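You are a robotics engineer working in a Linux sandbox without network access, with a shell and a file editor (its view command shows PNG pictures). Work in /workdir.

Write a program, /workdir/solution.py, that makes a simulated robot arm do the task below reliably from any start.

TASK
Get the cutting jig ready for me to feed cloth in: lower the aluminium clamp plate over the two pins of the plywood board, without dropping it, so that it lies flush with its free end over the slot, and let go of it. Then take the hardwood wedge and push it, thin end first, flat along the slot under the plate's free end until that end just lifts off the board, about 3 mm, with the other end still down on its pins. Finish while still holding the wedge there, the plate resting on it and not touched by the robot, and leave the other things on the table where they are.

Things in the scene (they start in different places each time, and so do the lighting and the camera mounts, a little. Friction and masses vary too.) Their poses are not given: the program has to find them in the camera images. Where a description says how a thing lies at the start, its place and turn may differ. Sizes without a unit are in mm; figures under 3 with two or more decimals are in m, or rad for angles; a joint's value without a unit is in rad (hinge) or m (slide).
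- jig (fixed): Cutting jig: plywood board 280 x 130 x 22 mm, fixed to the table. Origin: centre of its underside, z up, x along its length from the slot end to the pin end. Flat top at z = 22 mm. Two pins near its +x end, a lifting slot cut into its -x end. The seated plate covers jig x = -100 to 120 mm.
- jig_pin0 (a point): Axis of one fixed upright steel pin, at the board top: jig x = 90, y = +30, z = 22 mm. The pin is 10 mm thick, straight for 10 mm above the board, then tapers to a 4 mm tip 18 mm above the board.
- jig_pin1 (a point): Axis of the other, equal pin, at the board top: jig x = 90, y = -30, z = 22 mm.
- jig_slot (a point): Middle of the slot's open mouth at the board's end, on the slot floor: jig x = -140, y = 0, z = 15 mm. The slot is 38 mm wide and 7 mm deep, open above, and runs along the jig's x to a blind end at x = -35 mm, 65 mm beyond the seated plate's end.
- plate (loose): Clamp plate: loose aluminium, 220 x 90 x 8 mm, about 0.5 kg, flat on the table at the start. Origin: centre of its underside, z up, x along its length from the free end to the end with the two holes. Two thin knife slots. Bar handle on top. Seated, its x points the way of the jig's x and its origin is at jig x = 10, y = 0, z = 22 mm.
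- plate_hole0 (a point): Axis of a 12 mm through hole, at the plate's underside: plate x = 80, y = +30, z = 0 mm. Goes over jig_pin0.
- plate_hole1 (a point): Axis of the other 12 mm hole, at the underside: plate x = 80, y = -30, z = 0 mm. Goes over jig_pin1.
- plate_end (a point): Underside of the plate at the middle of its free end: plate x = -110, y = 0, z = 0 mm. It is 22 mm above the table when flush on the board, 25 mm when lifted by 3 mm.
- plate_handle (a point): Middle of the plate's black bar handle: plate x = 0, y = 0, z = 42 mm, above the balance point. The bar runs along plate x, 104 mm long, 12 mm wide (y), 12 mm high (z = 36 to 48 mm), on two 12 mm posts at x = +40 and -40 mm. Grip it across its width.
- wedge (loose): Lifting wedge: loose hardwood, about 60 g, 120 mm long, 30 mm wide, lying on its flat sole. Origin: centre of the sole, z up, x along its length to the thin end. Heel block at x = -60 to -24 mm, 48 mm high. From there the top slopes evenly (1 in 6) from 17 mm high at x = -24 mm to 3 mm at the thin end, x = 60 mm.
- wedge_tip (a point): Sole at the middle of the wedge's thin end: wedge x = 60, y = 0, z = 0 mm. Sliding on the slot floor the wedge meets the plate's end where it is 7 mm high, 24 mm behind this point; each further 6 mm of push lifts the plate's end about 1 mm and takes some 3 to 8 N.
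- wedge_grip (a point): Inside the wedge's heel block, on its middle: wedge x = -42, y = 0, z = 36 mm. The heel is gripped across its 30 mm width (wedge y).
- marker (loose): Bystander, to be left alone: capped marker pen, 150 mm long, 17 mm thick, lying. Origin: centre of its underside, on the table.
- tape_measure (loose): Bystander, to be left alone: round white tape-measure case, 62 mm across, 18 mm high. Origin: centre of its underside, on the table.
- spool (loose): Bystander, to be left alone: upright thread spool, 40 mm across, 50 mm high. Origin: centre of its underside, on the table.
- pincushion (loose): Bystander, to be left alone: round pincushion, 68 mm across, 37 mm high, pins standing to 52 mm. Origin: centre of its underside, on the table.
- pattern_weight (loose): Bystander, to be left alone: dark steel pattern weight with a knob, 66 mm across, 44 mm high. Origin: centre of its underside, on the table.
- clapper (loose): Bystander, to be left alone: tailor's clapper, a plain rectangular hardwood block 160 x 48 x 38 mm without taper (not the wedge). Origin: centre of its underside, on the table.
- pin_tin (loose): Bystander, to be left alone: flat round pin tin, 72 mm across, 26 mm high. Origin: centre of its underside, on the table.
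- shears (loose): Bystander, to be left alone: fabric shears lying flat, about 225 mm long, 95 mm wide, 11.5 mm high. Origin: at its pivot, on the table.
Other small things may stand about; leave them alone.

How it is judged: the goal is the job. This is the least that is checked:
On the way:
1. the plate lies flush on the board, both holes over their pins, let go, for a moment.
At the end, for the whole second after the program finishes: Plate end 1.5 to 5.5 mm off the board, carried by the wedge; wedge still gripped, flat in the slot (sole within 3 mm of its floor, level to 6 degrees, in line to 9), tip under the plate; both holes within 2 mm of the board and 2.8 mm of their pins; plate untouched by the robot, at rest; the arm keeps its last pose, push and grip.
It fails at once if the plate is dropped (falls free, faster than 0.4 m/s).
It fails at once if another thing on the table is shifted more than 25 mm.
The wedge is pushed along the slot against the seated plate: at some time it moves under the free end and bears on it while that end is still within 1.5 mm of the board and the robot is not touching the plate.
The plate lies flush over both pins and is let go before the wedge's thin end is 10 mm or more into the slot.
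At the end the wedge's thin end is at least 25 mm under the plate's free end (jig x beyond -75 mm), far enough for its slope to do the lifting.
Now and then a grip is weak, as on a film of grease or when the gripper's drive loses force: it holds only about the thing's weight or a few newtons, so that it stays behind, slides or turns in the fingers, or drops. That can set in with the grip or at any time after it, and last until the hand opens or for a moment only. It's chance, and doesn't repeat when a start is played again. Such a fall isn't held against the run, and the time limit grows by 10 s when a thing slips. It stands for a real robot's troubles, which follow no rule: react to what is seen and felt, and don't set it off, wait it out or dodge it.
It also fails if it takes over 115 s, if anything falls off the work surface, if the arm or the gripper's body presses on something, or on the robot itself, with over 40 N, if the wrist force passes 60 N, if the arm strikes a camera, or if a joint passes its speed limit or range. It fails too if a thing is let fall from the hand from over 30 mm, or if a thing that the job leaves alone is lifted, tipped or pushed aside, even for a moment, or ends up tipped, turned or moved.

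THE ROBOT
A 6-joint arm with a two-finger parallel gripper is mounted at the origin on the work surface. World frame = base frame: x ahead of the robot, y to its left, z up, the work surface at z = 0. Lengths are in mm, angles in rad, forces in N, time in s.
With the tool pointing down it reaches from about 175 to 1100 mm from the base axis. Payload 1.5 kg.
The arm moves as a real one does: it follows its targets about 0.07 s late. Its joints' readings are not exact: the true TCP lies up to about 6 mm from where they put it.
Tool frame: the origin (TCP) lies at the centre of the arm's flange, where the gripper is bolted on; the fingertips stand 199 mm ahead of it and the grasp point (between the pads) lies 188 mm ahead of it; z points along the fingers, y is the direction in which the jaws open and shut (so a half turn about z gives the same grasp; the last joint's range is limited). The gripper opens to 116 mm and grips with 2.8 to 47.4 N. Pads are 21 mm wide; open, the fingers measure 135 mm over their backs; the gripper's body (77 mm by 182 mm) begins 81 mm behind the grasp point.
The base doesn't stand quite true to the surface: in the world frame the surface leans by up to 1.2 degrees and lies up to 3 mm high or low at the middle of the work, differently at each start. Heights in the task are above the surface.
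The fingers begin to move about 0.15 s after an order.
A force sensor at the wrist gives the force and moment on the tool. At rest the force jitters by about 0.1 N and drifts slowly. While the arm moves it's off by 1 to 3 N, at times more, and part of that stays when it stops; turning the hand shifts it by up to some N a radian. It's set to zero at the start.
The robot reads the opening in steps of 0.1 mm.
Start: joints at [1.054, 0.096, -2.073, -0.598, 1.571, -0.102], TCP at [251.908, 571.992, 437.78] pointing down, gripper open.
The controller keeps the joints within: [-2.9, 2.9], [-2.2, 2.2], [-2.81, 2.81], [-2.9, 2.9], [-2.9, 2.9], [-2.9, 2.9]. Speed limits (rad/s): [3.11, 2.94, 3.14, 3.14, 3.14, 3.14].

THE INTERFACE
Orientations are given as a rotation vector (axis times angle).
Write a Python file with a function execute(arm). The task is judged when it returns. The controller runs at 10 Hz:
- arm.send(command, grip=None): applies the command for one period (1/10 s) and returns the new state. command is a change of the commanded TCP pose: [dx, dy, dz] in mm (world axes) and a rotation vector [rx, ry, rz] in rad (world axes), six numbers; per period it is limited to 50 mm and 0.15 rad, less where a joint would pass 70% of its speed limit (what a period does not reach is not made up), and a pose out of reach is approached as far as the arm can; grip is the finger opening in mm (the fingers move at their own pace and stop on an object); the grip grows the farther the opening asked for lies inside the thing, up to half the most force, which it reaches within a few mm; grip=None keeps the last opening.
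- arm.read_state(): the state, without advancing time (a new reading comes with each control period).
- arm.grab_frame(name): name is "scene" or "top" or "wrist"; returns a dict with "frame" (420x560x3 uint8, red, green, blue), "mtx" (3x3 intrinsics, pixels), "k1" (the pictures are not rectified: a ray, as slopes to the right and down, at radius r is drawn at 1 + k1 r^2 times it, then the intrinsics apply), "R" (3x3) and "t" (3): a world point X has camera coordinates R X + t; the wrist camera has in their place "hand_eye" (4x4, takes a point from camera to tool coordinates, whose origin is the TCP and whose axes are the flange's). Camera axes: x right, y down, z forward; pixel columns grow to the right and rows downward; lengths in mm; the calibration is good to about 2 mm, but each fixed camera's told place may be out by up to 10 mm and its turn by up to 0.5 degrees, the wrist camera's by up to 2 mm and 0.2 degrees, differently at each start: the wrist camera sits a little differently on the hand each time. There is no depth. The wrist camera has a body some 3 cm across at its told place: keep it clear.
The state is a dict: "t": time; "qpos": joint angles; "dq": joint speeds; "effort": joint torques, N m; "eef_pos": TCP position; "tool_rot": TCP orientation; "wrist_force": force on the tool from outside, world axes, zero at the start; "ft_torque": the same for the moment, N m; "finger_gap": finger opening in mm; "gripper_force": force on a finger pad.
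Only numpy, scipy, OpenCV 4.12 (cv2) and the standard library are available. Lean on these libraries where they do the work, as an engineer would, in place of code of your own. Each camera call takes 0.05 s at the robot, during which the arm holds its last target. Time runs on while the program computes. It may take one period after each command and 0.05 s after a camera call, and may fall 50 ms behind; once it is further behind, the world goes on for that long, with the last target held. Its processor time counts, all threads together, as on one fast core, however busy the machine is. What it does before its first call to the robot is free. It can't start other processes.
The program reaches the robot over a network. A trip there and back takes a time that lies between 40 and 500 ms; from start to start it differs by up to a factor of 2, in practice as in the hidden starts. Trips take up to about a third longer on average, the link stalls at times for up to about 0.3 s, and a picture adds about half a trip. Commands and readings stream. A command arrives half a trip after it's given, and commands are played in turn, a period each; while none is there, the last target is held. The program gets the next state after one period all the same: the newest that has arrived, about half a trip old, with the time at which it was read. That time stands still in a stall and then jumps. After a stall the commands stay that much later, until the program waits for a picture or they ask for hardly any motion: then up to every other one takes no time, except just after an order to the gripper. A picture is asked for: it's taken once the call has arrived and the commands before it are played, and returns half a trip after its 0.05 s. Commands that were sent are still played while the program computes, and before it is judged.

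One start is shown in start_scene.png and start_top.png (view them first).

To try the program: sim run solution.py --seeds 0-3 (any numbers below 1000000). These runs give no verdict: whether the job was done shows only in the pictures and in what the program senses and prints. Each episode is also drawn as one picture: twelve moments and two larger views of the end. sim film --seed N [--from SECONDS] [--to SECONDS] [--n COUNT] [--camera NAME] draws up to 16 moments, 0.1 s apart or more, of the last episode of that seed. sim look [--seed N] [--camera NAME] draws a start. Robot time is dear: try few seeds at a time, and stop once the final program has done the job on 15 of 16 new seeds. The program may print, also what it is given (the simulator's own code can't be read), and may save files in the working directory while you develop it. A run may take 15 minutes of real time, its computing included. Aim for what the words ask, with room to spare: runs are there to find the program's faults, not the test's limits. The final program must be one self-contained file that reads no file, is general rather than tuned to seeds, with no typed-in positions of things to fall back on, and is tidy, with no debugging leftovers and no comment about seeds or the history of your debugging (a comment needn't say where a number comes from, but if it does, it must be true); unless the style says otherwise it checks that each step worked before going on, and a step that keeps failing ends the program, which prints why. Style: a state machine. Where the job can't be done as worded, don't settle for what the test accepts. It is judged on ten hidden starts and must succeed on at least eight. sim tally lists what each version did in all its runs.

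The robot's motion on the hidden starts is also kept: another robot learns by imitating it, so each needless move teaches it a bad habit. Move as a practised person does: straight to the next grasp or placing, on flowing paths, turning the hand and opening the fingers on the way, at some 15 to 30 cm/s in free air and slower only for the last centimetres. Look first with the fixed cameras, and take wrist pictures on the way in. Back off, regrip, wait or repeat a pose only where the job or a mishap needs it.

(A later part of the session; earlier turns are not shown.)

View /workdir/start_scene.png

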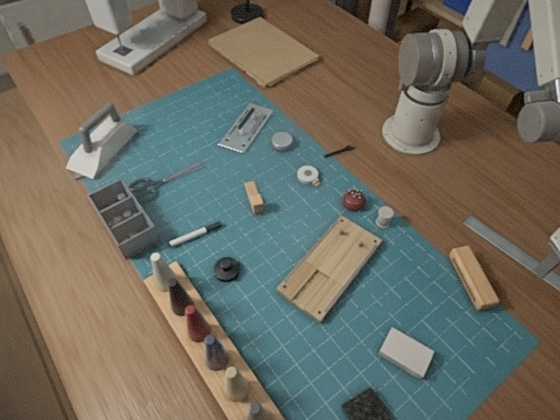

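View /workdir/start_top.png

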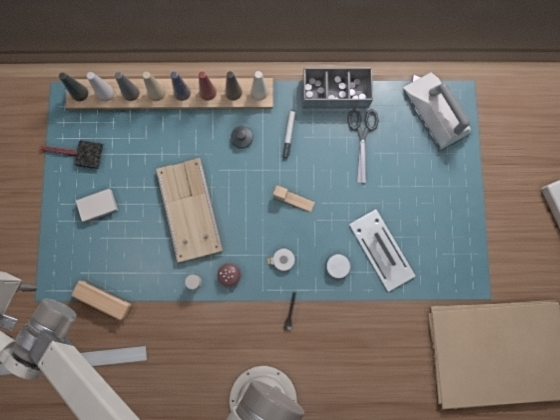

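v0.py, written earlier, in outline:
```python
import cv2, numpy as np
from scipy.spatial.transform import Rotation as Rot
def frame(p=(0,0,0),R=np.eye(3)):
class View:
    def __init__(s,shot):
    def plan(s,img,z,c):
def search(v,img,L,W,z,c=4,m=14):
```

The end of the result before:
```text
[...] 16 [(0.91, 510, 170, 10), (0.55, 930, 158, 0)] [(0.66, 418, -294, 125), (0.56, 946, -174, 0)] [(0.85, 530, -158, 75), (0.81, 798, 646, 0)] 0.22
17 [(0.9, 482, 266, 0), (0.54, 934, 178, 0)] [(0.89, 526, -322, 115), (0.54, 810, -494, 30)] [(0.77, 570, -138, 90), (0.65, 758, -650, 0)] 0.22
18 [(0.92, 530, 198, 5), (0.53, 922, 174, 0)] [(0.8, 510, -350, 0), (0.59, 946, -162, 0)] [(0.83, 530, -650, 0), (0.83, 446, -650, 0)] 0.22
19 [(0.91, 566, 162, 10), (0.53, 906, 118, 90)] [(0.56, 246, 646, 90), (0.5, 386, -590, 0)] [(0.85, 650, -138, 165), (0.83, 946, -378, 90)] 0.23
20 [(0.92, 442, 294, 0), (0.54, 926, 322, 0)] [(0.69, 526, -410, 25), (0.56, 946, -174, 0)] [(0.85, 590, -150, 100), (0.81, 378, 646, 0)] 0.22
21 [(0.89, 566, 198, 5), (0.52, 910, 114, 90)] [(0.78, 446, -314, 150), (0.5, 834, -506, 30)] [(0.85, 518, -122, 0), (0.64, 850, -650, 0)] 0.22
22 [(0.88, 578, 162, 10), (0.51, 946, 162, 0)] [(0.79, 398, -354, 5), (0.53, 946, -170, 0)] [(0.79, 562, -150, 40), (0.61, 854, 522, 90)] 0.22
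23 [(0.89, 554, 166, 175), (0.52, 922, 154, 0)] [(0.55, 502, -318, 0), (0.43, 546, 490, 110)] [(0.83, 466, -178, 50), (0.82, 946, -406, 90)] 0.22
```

```bash
cd /workdir; (sed '/^if __name__/,$d' v0.py; cat <<'E'
import pickle
def Rq(q): return Rot.from_rotvec([q[3],q[4],0])*Rot.from_euler('xz',[np.pi,q[5]])
def tcp(q): return q[:3]-Rq(q).apply([0,0,188])
def execute(arm):
    s=arm.read_state(); R=Rot.from_rotvec(s['tool_rot'])
    q=np.r_[s['eef_pos']+R.apply([0,0,188]),0,0,s['qpos'][0]-s['qpos'][5]]
    log=[];shots=[]
    def go(g):
        nonlocal q
        g=np.array(g,float);n=int(max(np.linalg.norm((g-q)[:3])/20,abs(g-q)[5]/.08,6));a=q.copy()
        for i in range(1,n+1):
            p=a+(g-a)*(1-np.cos(np.pi*i/n))/2
            s=arm.send(np.r_[tcp(p)-tcp(q),(Rq(p)*Rq(q).inv()).as_rotvec()]);q=p;log.append((tcp(q),s))
    def snap():
        f=arm.grab_frame('wrist');s=arm.read_state();shots.append((f,s));print(s['t'],np.round(s['eef_pos']-tcp(q),2),np.round((Rot.from_rotvec(s['tool_rot'])*Rq(q).inv()).as_rotvec(),4),np.round(s['qpos'],3),np.round(s['dq'],3),np.round(s['wrist_force'],2))
    go([494,254,190,0,0,0]);snap();snap()
    go([494,254,100,0,0,0]);snap();snap()
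    go([518,-114,130,0,0,np.radians(110)]);snap();snap()
    go([470,-330,130,0,0,np.radians(40)]);snap();snap()
    go([470,-330,80,0,0,np.radians(40)]);snap();snap()
    pickle.dump((log,shots),open('/workdir/data/probe.pkl','wb'))
E
) > probe.py; sim run probe.py --seeds 0; python3 - <<'E'
import pickle,cv2,numpy as np
log,sh=pickle.load(open('data/probe.pkl','rb'))
I=[cv2.resize(sh[i][0]['frame'][:,:,::-1],None,fx=1.7,fy=1.7,interpolation=cv2.INTER_CUBIC) for i in (1,3,5,7)]
cv2.imwrite('m.png',np.vstack([np.hstack(I[i:i+2]) for i in range(0,4,2)]))
for c,s in log[:40]: print(s['t'],c.round(1),s['eef_pos'].round(1),s['wrist_force'].round(2),s['ft_torque'].round(3))
E
```

View /workdir/m.png

```text
seed 0: ran (11.89 s)
  peaks (forces smoothed over 0.04 s; joint_speed as a share of its limit): {'wrist_N': 1.22, 'joint_speed': 0.57}
  printed:
    2.2833 [-0.28 -0.16  0.34] [-0.0003  0.0008 -0.0007] [ 0.36   0.05  -2.277 -0.755  1.571  0.36 ] [ 0.002  0.005  0.013 -0.003  0.003 -0.002] [ 1.81 -1.72  0.04]
    2.675 [0.23 0.04 0.93] [ 0.0001 -0.0002 -0.0007] [ 0.36   0.051 -2.275 -0.755  1.571  0.36 ] [-0.002  0.009  0.004 -0.001 -0.001 -0.001] [ 1.81 -1.74 -0.25]
    3.6333 [2.3  0.81 0.22] [-0.      0.     -0.0007] [ 0.359  0.252 -2.316 -0.997  1.571  0.36 ] [-0.002 -0.004 -0.014 -0.002 -0.003  0.001] [ 1.56 -1.96 -0.64]
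    3.9833 [0.7  0.21 0.75] [ 0.0001 -0.0002 -0.0007] [ 0.36   0.248 -2.32  -0.997  1.571  0.36 ] [ 0.001 -0.006 -0.004 -0.001  0.002  0.002] [ 1.92 -1.84  0.04]
    6.6667 [-1.36  2.26  1.38] [-0.001  -0.0029  0.0017] [-0.334  0.127 -2.371 -0.931  1.571 -2.256] [-0.006  0.025  0.026  0.015 -0.007 -0.004] [-1.68 -0.3  -0.05]
    7.0083 [0.01 0.74 0.77] [-0.0001 -0.0004  0.0004] [-0.336  0.131 -2.368 -0.928  1.571 -2.256] [-0.004  0.002  0.006  0.005  0.001 -0.003] [-2.   -0.25  0.12]
    8.875 [-0.14 -0.33  0.71] [ 0.      0.     -0.0007] [-0.724  0.209 -2.269 -0.907  1.571 -1.422] [ 0.     0.001  0.003  0.    -0.     0.009] [ 1.03 -0.37 -0.23]
    9.2083 [-0.15 -0.35  0.72] [ 0.      0.     -0.0013] [-0.724  0.209 -2.269 -0.907  1.571 -1.421] [-0.001  0.001  0.003  0.002  0.002  0.003] [ 0.88 -0.36 -0.04]
    10.1417 [ 0.19 -0.63 -0.45] [ 0.0017  0.0019 -0.0014] [-0.724  0.326 -2.281 -1.034  1.571 -1.421] [-0.001  0.004 -0.002 -0.015 -0.002  0.002] [ 1.05 -0.2   0.26]
    10.4917 [ 0.33  0.42 -0.79] [0.0019 0.0021 0.0002] [-0.723  0.326 -2.283 -1.035  1.571 -1.421] [-0.     0.001 -0.006 -0.001  0.001  0.002] [ 0.97 -0.52  0.02]
seed 0 drawn, picture: /workdir/pics/film_25_0.png
1 run
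0.0 [253.2 569.6 436.6] [251.8 571.8 437. ] [0. 0. 0.] [-0. -0.  0.]
0.1083 [257.6 563.8 435.6] [251.8 571.8 437. ] [-0.05  0.11  0.  ] [ 0.004  0.004 -0.003]
0.2 [264.9 554.3 433.8] [251.8 571.8 437. ] [-0.18 -0.04 -0.18] [0.001 0.009 0.001]
0.2667 [274.8 541.3 431.4] [252.3 571.5 437.3] [-0.53  0.2  -0.44] [0.03  0.04  0.008]
0.3917 [287.2 525.1 428.4] [258.4 565.6 438.8] [-1.04  0.62  0.92] [0.048 0.021 0.006]
0.4917 [301.6 506.1 424.8] [265.6 555.3 436.3] [-0.1   0.73  0.26] [0.031 0.032 0.005]
0.6083 [317.8 484.9 420.9] [277.  539.5 432.3] [-0.78  0.63  0.17] [ 0.024  0.014 -0.005]
0.6833 [335.4 461.9 416.6] [286.6 526.8 429.7] [-1.11  0.61  0.23] [0.015 0.01  0.003]
0.8083 [353.9 437.6 412.1] [304.9 502.8 425.3] [-0.61 -0.11 -0.17] [ 0.014 -0.001 -0.003]
0.9083 [372.8 412.8 407.5] [321.3 481.2 421.4] [ 0.39 -0.47 -0.76] [-0.    -0.015 -0.004]
0.9833 [391.8 388.  402.9] [334.5 463.8 418.2] [-0.02 -0.65 -0.82] [-0.003 -0.026 -0.009]
1.0833 [410.3 363.7 398.4] [352.8 439.6 413.7] [0.73 0.67 0.41] [-0.017 -0.033 -0.005]
1.2 [427.8 340.7 394.1] [374.8 410.5 408.4] [ 1.94  0.31 -0.4 ] [-0.022 -0.047 -0.011]
1.2833 [444.1 319.5 390.2] [390.6 389.7 404.5] [ 0.46 -0.63  0.23] [-0.035 -0.054 -0.007]
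1.4083 [458.5 300.5 386.6] [413.4 359.2 399.8] [ 1.4  -0.13 -0.7 ] [-0.05  -0.062 -0.012]
1.4917 [470.9 284.3 383.6] [427.1 340.4 398.3] [ 2.09 -0.85  0.28] [-0.076 -0.08  -0.017]
1.6 [480.8 271.3 381.2] [443.7 318.6 395.4] [ 1.82 -0.52  0.32] [-0.066 -0.07  -0.018]
1.7 [488.1 261.8 379.4] [458.1 299.6 391.7] [ 2.11 -1.56 -0.  ] [-0.085 -0.086 -0.016]
1.7833 [492.5 256.  378.4] [468.2 285.6 388.4] [ 0.85 -1.38 -0.36] [-0.088 -0.088 -0.017]
1.8917 [494. 254. 378.] [478.5 270.5 384.2] [ 2.86 -1.94  0.27] [-0.109 -0.098 -0.026]
2.7667 [494. 254. 372.] [494.3 254.1 378.6] [ 1.96 -1.58 -0.31] [-0.081 -0.077 -0.019]
2.875 [494.  254.  355.5] [494.4 254.1 378.5] [ 1.84 -1.88 -0.3 ] [-0.088 -0.073 -0.025]
2.9583 [494. 254. 333.] [494.7 254.2 378.2] [ 1.65 -1.77  0.5 ] [-0.086 -0.055 -0.016]
3.0667 [494.  254.  310.5] [496.7 255.  374.1] [ 1.9  -1.57  1.25] [-0.089 -0.073 -0.03 ]
3.15 [494. 254. 294.] [498.2 255.6 363.5] [ 2.4  -1.69  0.98] [-0.071 -0.082 -0.023]
3.275 [494. 254. 288.] [498.2 255.5 334. ] [ 2.2  -1.91  0.45] [-0.071 -0.064 -0.021]
4.075 [494.1 252.3 288.1] [494.6 254.2 288.8] [ 1.88 -1.77  0.04] [-0.073 -0.072 -0.024]
4.175 [494.4 247.2 288.6] [494.5 254.1 288.9] [ 1.93 -1.72  0.  ] [-0.073 -0.081 -0.023]
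4.2833 [495.  238.8 289.2] [494.3 254.  288.9] [ 2.03 -1.78 -0.19] [-0.078 -0.075 -0.028]
4.3667 [495.7 227.2 290.2] [493.7 253.2 289. ] [ 1.55 -1.12 -0.41] [-0.037 -0.068 -0.027]
4.4667 [496.7 212.7 291.4] [493.6 248.6 289.4] [ 1.79 -0.76 -0.57] [-0.041 -0.071 -0.03 ]
4.575 [497.8 195.6 292.8] [494.2 239.2 290.1] [ 1.87 -0.99 -0.47] [-0.038 -0.072 -0.024]
4.675 [499.1 176.1 294.3] [495.1 226.9 291.1] [ 1.74 -1.84 -0.21] [-0.035 -0.07  -0.025]
4.7833 [500.5 154.7 296.1] [496.  212.2 292.4] [ 1.29 -1.16 -0.33] [-0.016 -0.062 -0.028]
4.8833 [502.  131.6 298. ] [497.3 195.8 293.9] [ 1.97 -1.31  0.42] [-0.021 -0.068 -0.022]
4.9833 [503.6 107.4 299.9] [498.7 175.9 295.8] [ 2.34 -0.68  0.49] [-0.033 -0.053 -0.027]
5.075 [505.2  82.6 302. ] [500.2 156.  297.7] [ 1.24 -1.03 -1.18] [-0.015 -0.039 -0.017]
5.1833 [506.8  57.4 304. ] [502.1 130.9 300.4] [ 0.93 -1.72 -0.73] [-0.021 -0.023 -0.017]
5.275 [508.4  32.6 306.1] [503.7 108.6 302.4] [ 0.79 -1.01 -0.28] [-0.006 -0.028 -0.012]
5.3583 [510.    8.4 308. ] [505.   88.4 304. ] [ 0.52 -0.06  0.37] [-0.024 -0.009 -0.019]
```

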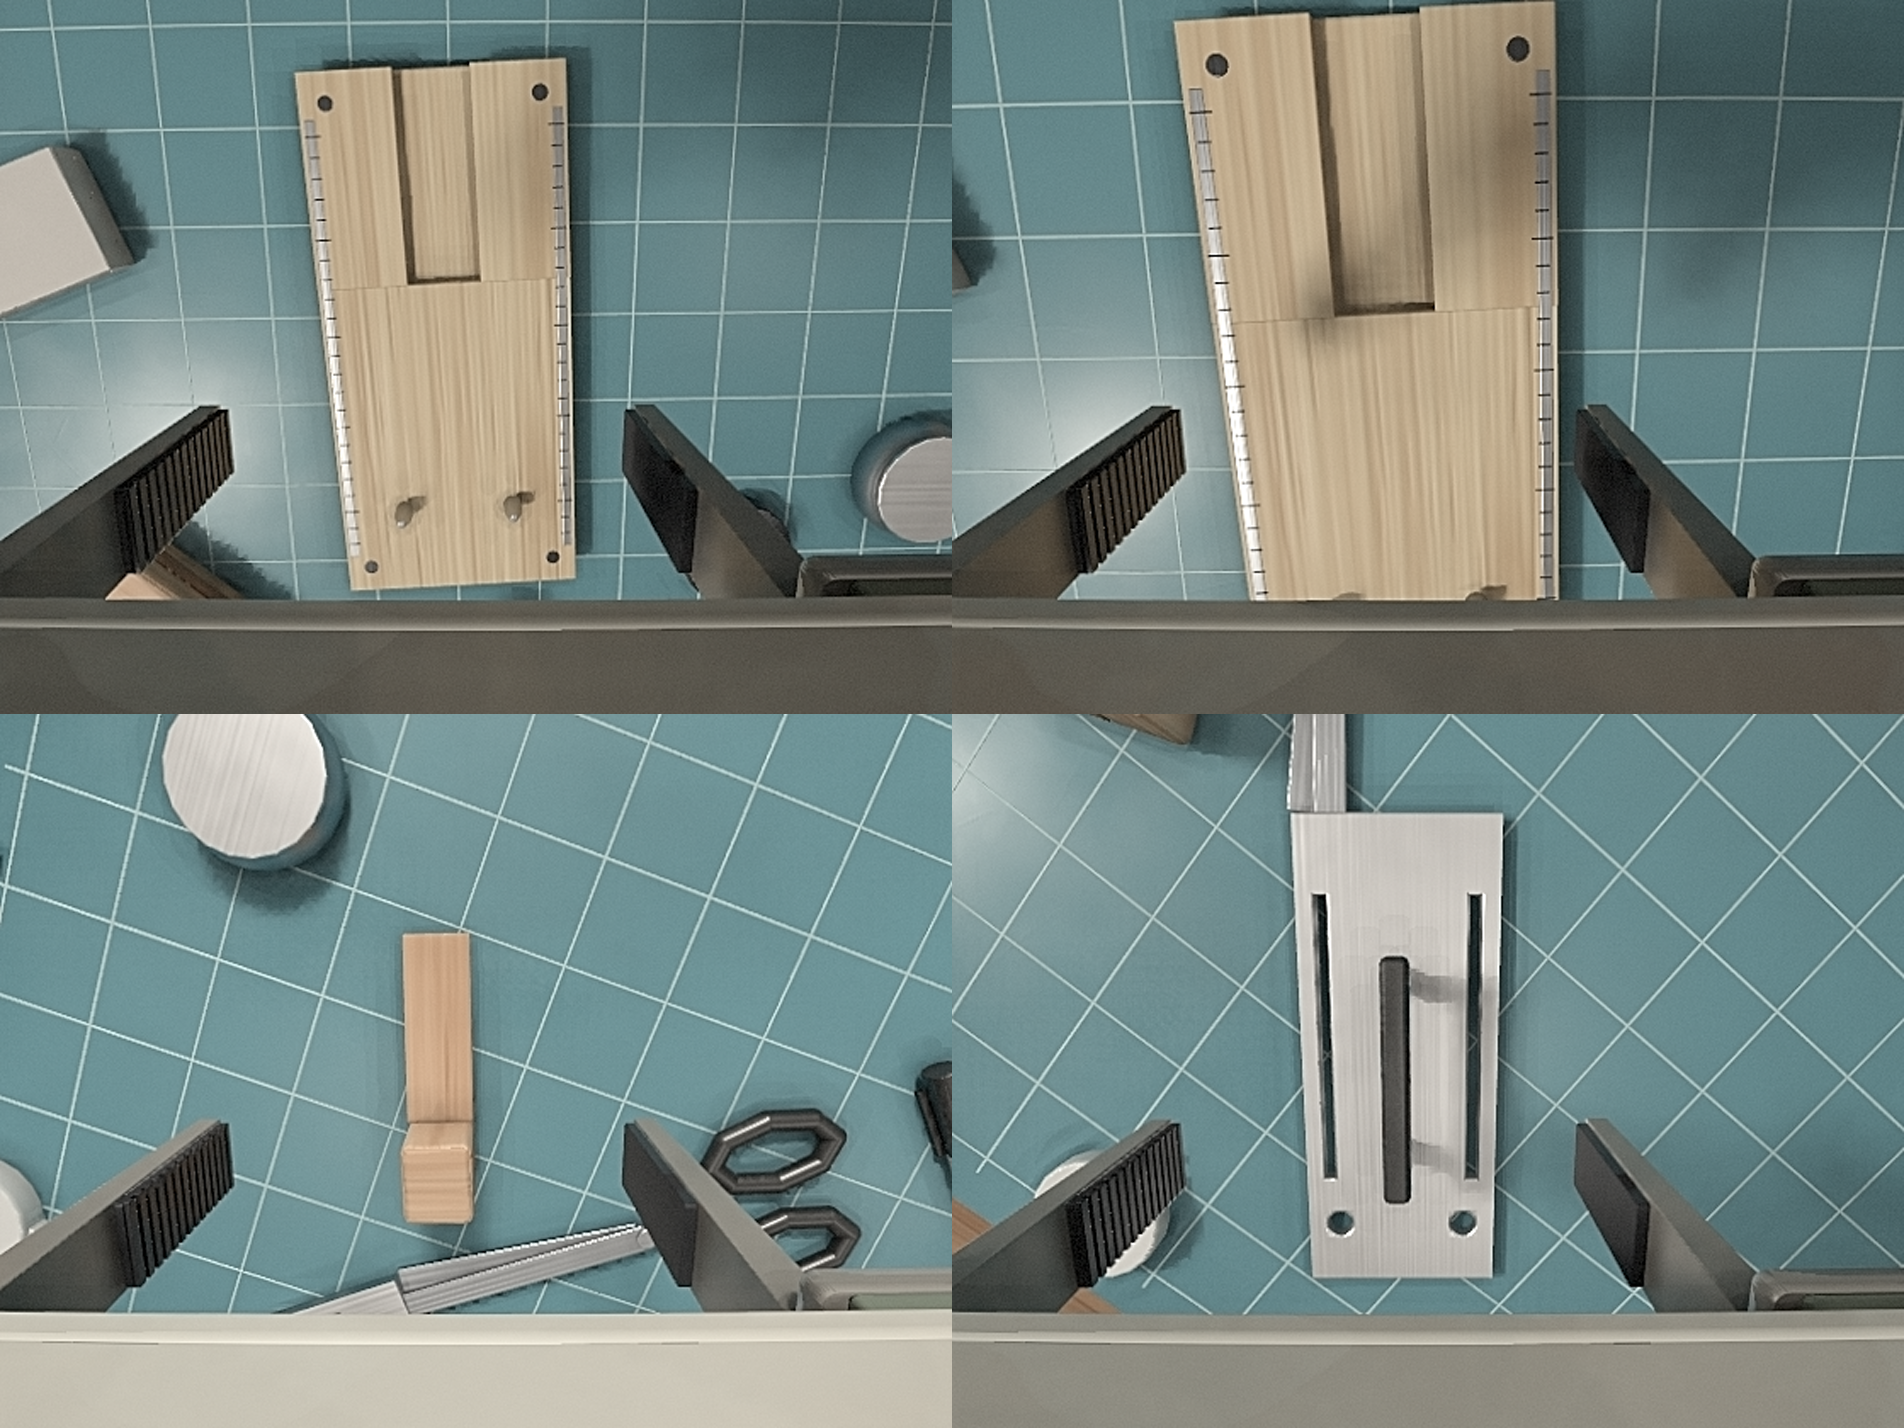

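```bash
cd /workdir; cat > meas.py <<'E'
from v0 import *
import pickle
from scipy.ndimage import map_coordinates as mc
log,sh=pickle.load(open('data/probe.pkl','rb'))
np.set_printoptions(precision=2,suppress=True)
def do(i,px,L,W,z):
    f,s=sh[i];K=f['mtx'];im=cv2.undistort(f['frame'],K,np.array([f['k1'],0,0,0])).astype(np.float32)
    px=cv2.undistortPoints(np.array(px,float)[:,None],K,np.array([f['k1'],0,0,0]),P=K)[:,0]
    ls=[]
    for a,b in zip(px,np.roll(px,-1,0)):
        d=(b-a)/np.linalg.norm(b-a);n=np.array([-d[1],d[0]]);o=np.arange(-2.5,2.6,.1);pts=[]
        for t in np.r_[np.linspace(.03,.3,20),np.linspace(.7,.97,20)]:
            p=a+t*(b-a)+o[:,None]*n
            g=sum((mc(im[...,c],(p+.7*n).T[::-1],order=3)-mc(im[...,c],(p-.7*n).T[::-1],order=3))**2 for c in (0,))
            pts.append(p[g.argmax()])
        vx,vy,x,y=cv2.fitLine(np.float32(pts),cv2.DIST_L1,0,.01,.01)[:,0];ls.append(np.cross([x,y,1],[x+vx,y+vy,1]))
    c=np.array([np.cross(ls[k-1],ls[k]) for k in range(4)]);c=c[:,:2]/c[:,2:]
    X=np.array([[-L,-W,z],[-L,W,z],[L,W,z],[L,-W,z]],float)
    _,r,t=cv2.solvePnP(X,c,K,None);print('res',(cv2.projectPoints(X,r,t,K,None)[0][:,0]-c).ravel())
    T=frame(t[:,0],cv2.Rodrigues(r)[0]);Wd=frame(s['eef_pos'],Rot.from_rotvec(s['tool_rot']).as_matrix())@f['hand_eye']@T
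    print(Wd[:3,3],Rot.from_matrix(Wd[:3,:3]).as_euler('zyx',degrees=True))
    A=np.array([[.2,0,-150],[0,.2,-70],[0,0,z],[0,0,1]])
    return cv2.warpPerspective(im,K@T[:3]@A,(1500,700),flags=cv2.INTER_CUBIC|cv2.WARP_INVERSE_MAP).clip(0,255).astype(np.uint8)
a=do(1,np.array([[295,72],[566,58],[575,578],[351,589]])/1.7,140,65,22)
b=do(7,(np.array([[1291,813],[1503,814],[1492,1277],[1312,1276]])-[952,714])/1.7,110,45,8)
for im,th in((a,110),(b,125)):
    n,l,st,c=cv2.connectedComponentsWithStats((im[...,0]<th).astype(np.uint8))
    for s in st[1:]:
        if s[4]>600: print('x',s[0]*.2-150,(s[0]+s[2])*.2-150,'y',s[1]*.2-70,(s[1]+s[3])*.2-70)
cv2.imwrite('m.png',np.vstack([a,b])[...,::-1])
d=pickle.load(open('data/s0.pkl','rb'))
cv2.imwrite('m2.png',np.hstack([cv2.resize(View(d['top']).rgb[40:240,100:300,::-1],None,fx=4,fy=4),cv2.resize(View(d['scene']).rgb[200:400,100:300,::-1],None,fx=4,fy=4)]))
E
python3 meas.py
```

View /workdir/m.png

View /workdir/m2.png

```text
res [-0.03 -0.08 -0.03  0.09  0.06  0.03  0.01 -0.04]
[487.18 255.58   8.56] [-177.1    -0.78    0.93]
res [ 0.04 -0.26 -0.13  0.12 -0.27  0.12  0.38  0.05]
[ 470.76 -330.3     1.87] [-140.09   -0.53    0.56]
x -150.0 125.60000000000002 y -70.0 70.0
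x -114.19999999999999 -68.39999999999999 y -70.0 -65.0
x -67.19999999999999 -21.599999999999994 y -70.0 -64.8
x -20.0 21.0 y -70.0 -64.8
x 74.20000000000002 119.0 y -70.0 -65.2
x 121.40000000000003 150.0 y -70.0 -3.799999999999997
x 30.200000000000017 64.80000000000001 y -68.0 -65.0
x -128.6 -121.8 y -55.2 -48.2
x 122.0 129.0 y -55.0 -48.599999999999994
x 83.60000000000002 92.20000000000002 y -33.199999999999996 -25.0
x 140.40000000000003 150.0 y -1.7999999999999972 43.60000000000001
x 83.4 96.80000000000001 y 26.60000000000001 41.60000000000001
x 126.80000000000001 150.0 y 44.60000000000001 70.0
x -129.0 -121.2 y 48.400000000000006 56.0
x 121.60000000000002 129.0 y 48.80000000000001 55.80000000000001
x -150.0 124.60000000000002 y -70.0 70.0
x -97.6 -37.8 y -70.0 -45.0
x -34.39999999999999 31.400000000000006 y -70.0 -45.0
x 28.80000000000001 38.80000000000001 y -70.0 -65.2
x 34.20000000000002 100.0 y -70.0 -45.0
x 92.4 115.60000000000002 y -70.0 -58.8
x 103.20000000000002 132.60000000000002 y -70.0 -2.799999999999997
x -65.39999999999999 -16.0 y -69.0 -45.0
x 11.200000000000017 47.0 y -62.4 -45.0
x 88.60000000000002 110.0 y -55.6 -45.2
x -76.6 56.20000000000002 y -37.4 -30.599999999999994
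x 73.4 86.20000000000002 y -36.6 -23.4
x 110.19999999999999 132.60000000000002 y -16.4 47.80000000000001
x -50.0 69.60000000000002 y -8.799999999999997 15.400000000000006
x 73.20000000000002 86.4 y 23.400000000000006 36.80000000000001
x -76.8 57.20000000000002 y 30.400000000000006 37.80000000000001
x 102.20000000000002 131.8 y 50.80000000000001 70.0
x -128.8 -110.8 y 61.20000000000002 70.0
```

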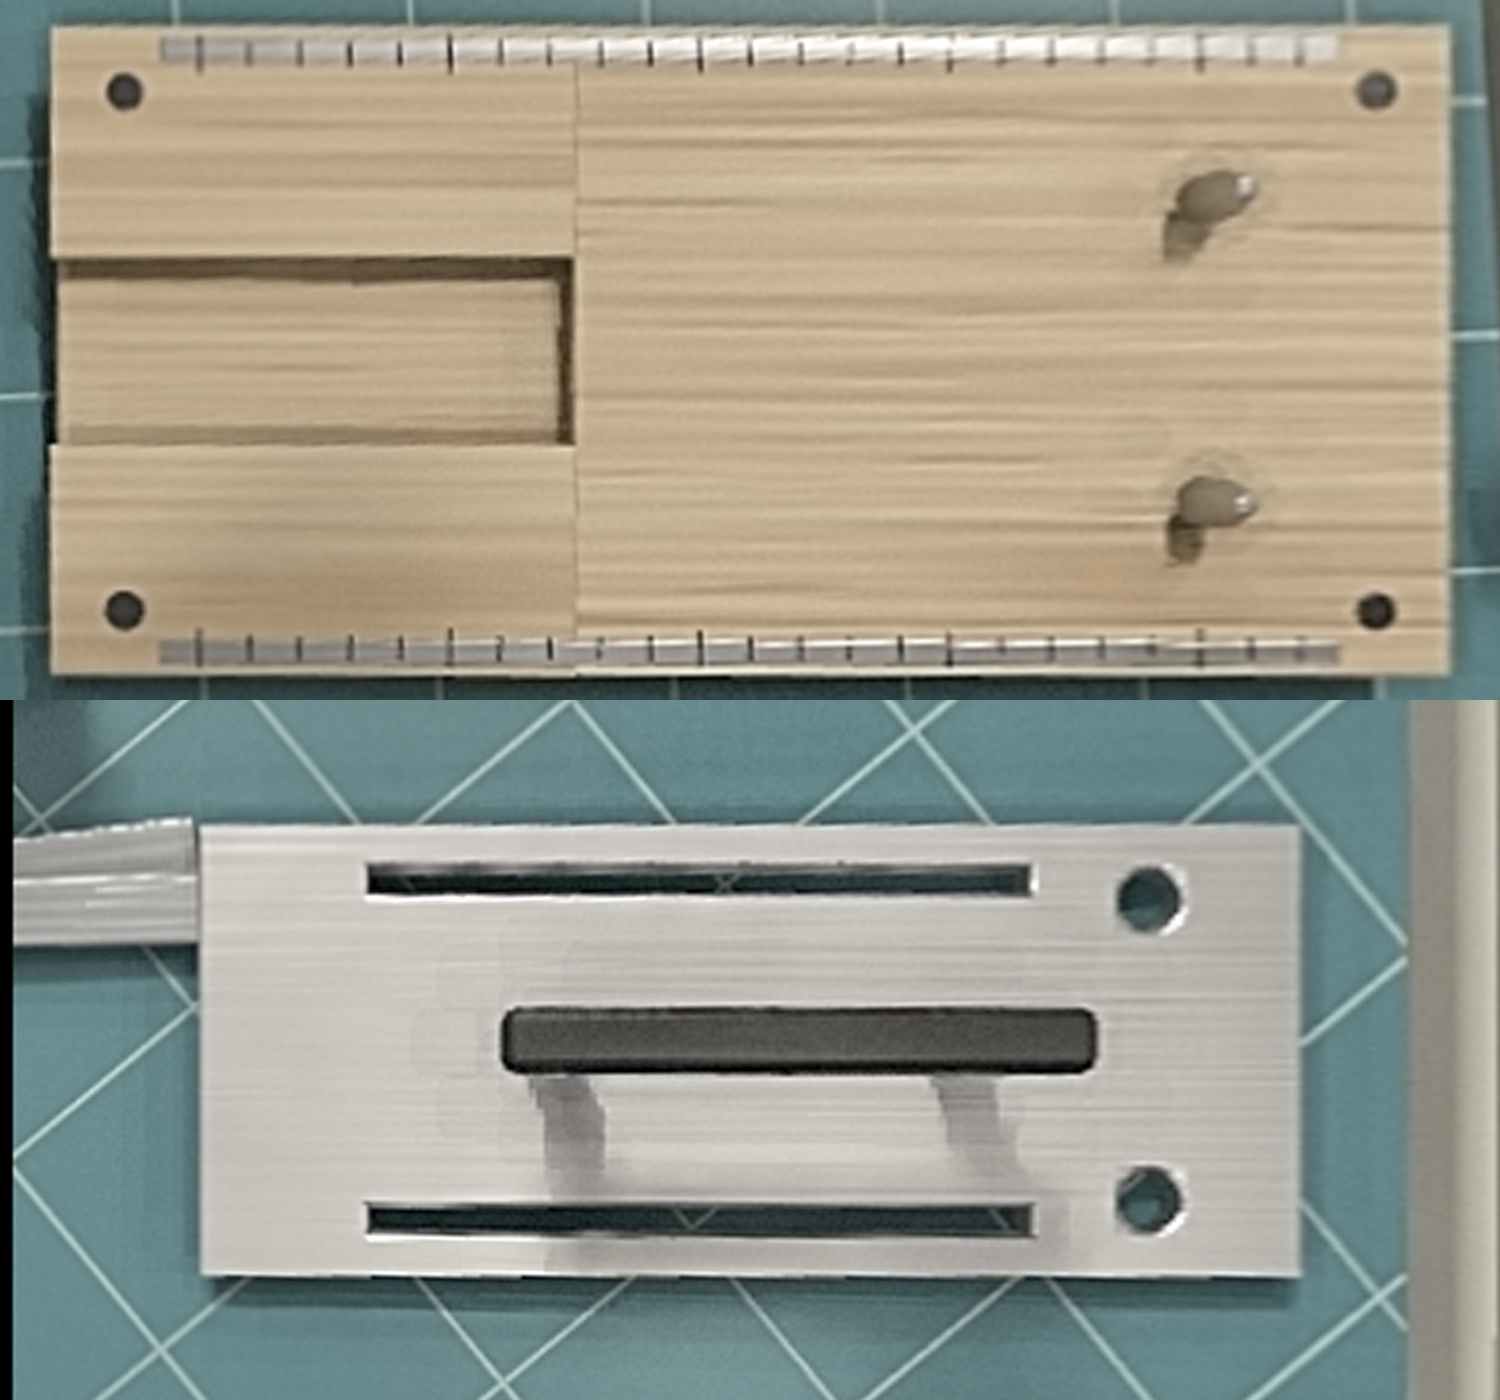

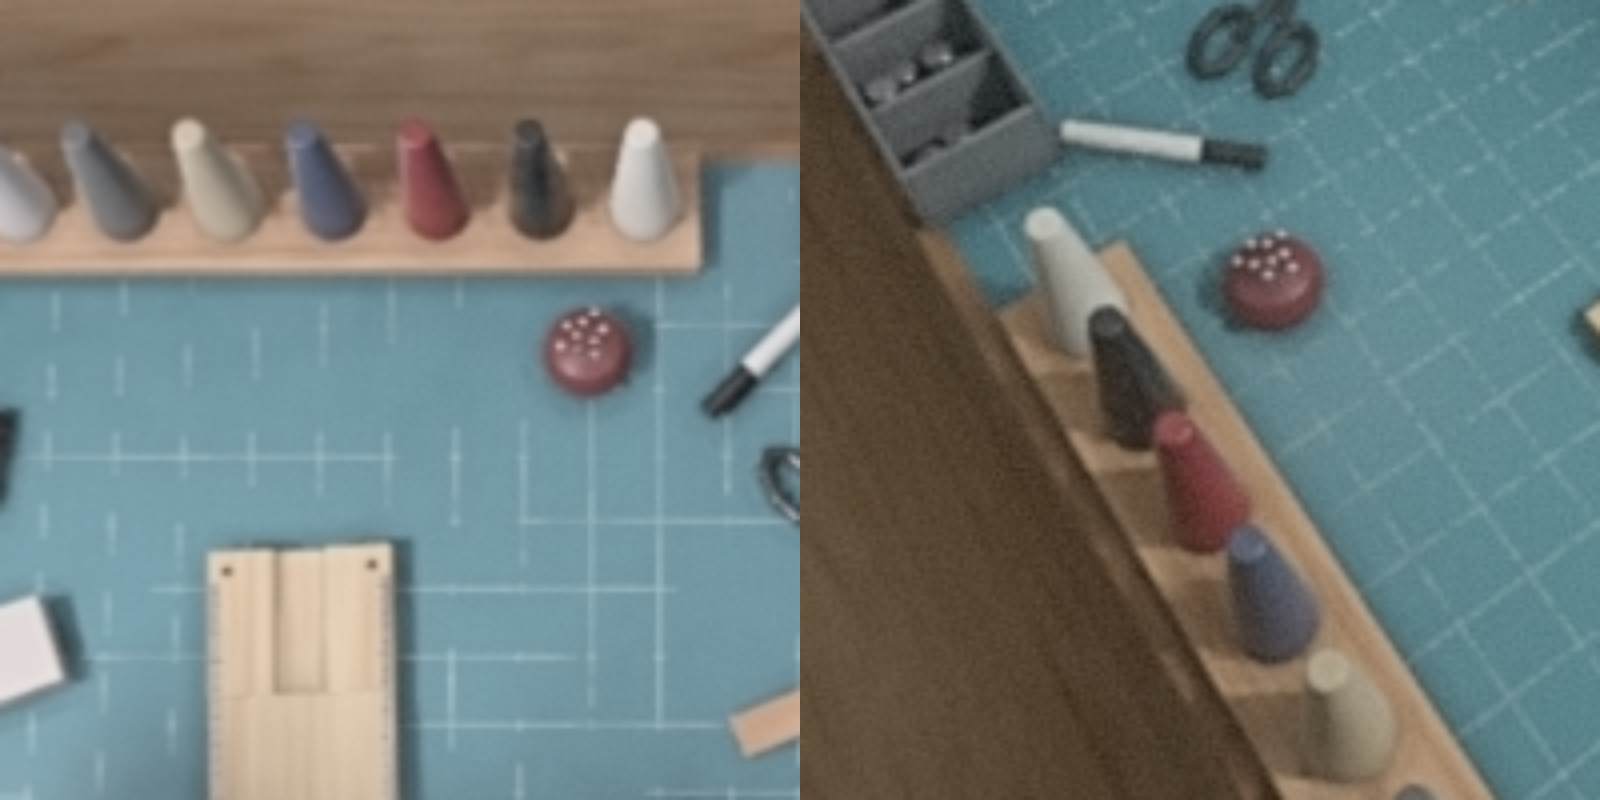

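```bash
cd /workdir; python3 - <<'E'
from v0 import *
import pickle
np.set_printoptions(precision=2,suppress=True)
d=pickle.load(open('data/s0.pkl','rb'));a,b=View(d['top']),View(d['scene'])
for p,q in (((642,130),(243,222)),((189,132),(527,667))):
    X=cv2.triangulatePoints(a.K@a.T[:3],b.K@b.T[:3],np.array([100+p[0]/4,40+p[1]/4]),np.array([100+q[0]/4,200+q[1]/4]));print((X[:3]/X[3]).T)
for i in range(12):
    d=pickle.load(open(f'data/s{i}.pkl','rb'));w=d['wrist'];H=w['hand_eye'];K=w['mtx']
    im=w['frame'][300:400,150:330].astype(float);g=np.median(np.abs(np.diff(im,axis=0)).sum(2),1);r=300+np.argmax(g>25)
    v=H[:3,:3]@[0,(r-K[1,2])/K[1,1],1]
    print(i,H[:3,3],Rot.from_matrix(H[:3,:3]).as_euler('zyx',degrees=True),K[0,0].round(),r,round(v[0]/v[2],3), (H[0,3]+v[0]/v[2]*(62-H[2,3])).round(1))
E
```

```text
[[881.54   9.22 158.83]]
[[882.6  313.45 164.34]]
0 [65.08 15.14 21.52] [ 90.01 -12.79  -0.02] 375.0 352 -0.672 37.9
1 [65.08 15.14 21.52] [ 90.01 -12.79  -0.02] 375.0 350 -0.666 38.1
2 [65.07 15.14 21.52] [ 90.01 -12.79  -0.02] 375.0 350 -0.666 38.1
3 [65.08 15.14 21.52] [ 90.01 -12.79  -0.02] 375.0 347 -0.655 38.5
4 [65.08 15.14 21.52] [ 90.01 -12.79  -0.02] 375.0 339 -0.629 39.6
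5 [65.07 15.14 21.52] [ 90.01 -12.79  -0.02] 375.0 337 -0.622 39.9
6 [65.08 15.14 21.52] [ 90.01 -12.79  -0.02] 375.0 350 -0.666 38.1
7 [65.08 15.14 21.52] [ 90.01 -12.79  -0.02] 375.0 347 -0.655 38.5
8 [65.07 15.14 21.52] [ 90.01 -12.79  -0.02] 375.0 349 -0.662 38.3
9 [65.07 15.14 21.52] [ 90.01 -12.79  -0.02] 375.0 348 -0.659 38.4
10 [65.08 15.14 21.52] [ 90.01 -12.79  -0.02] 375.0 347 -0.655 38.5
11 [65.08 15.14 21.52] [ 90.01 -12.79  -0.02] 375.0 350 -0.666 38.1
```

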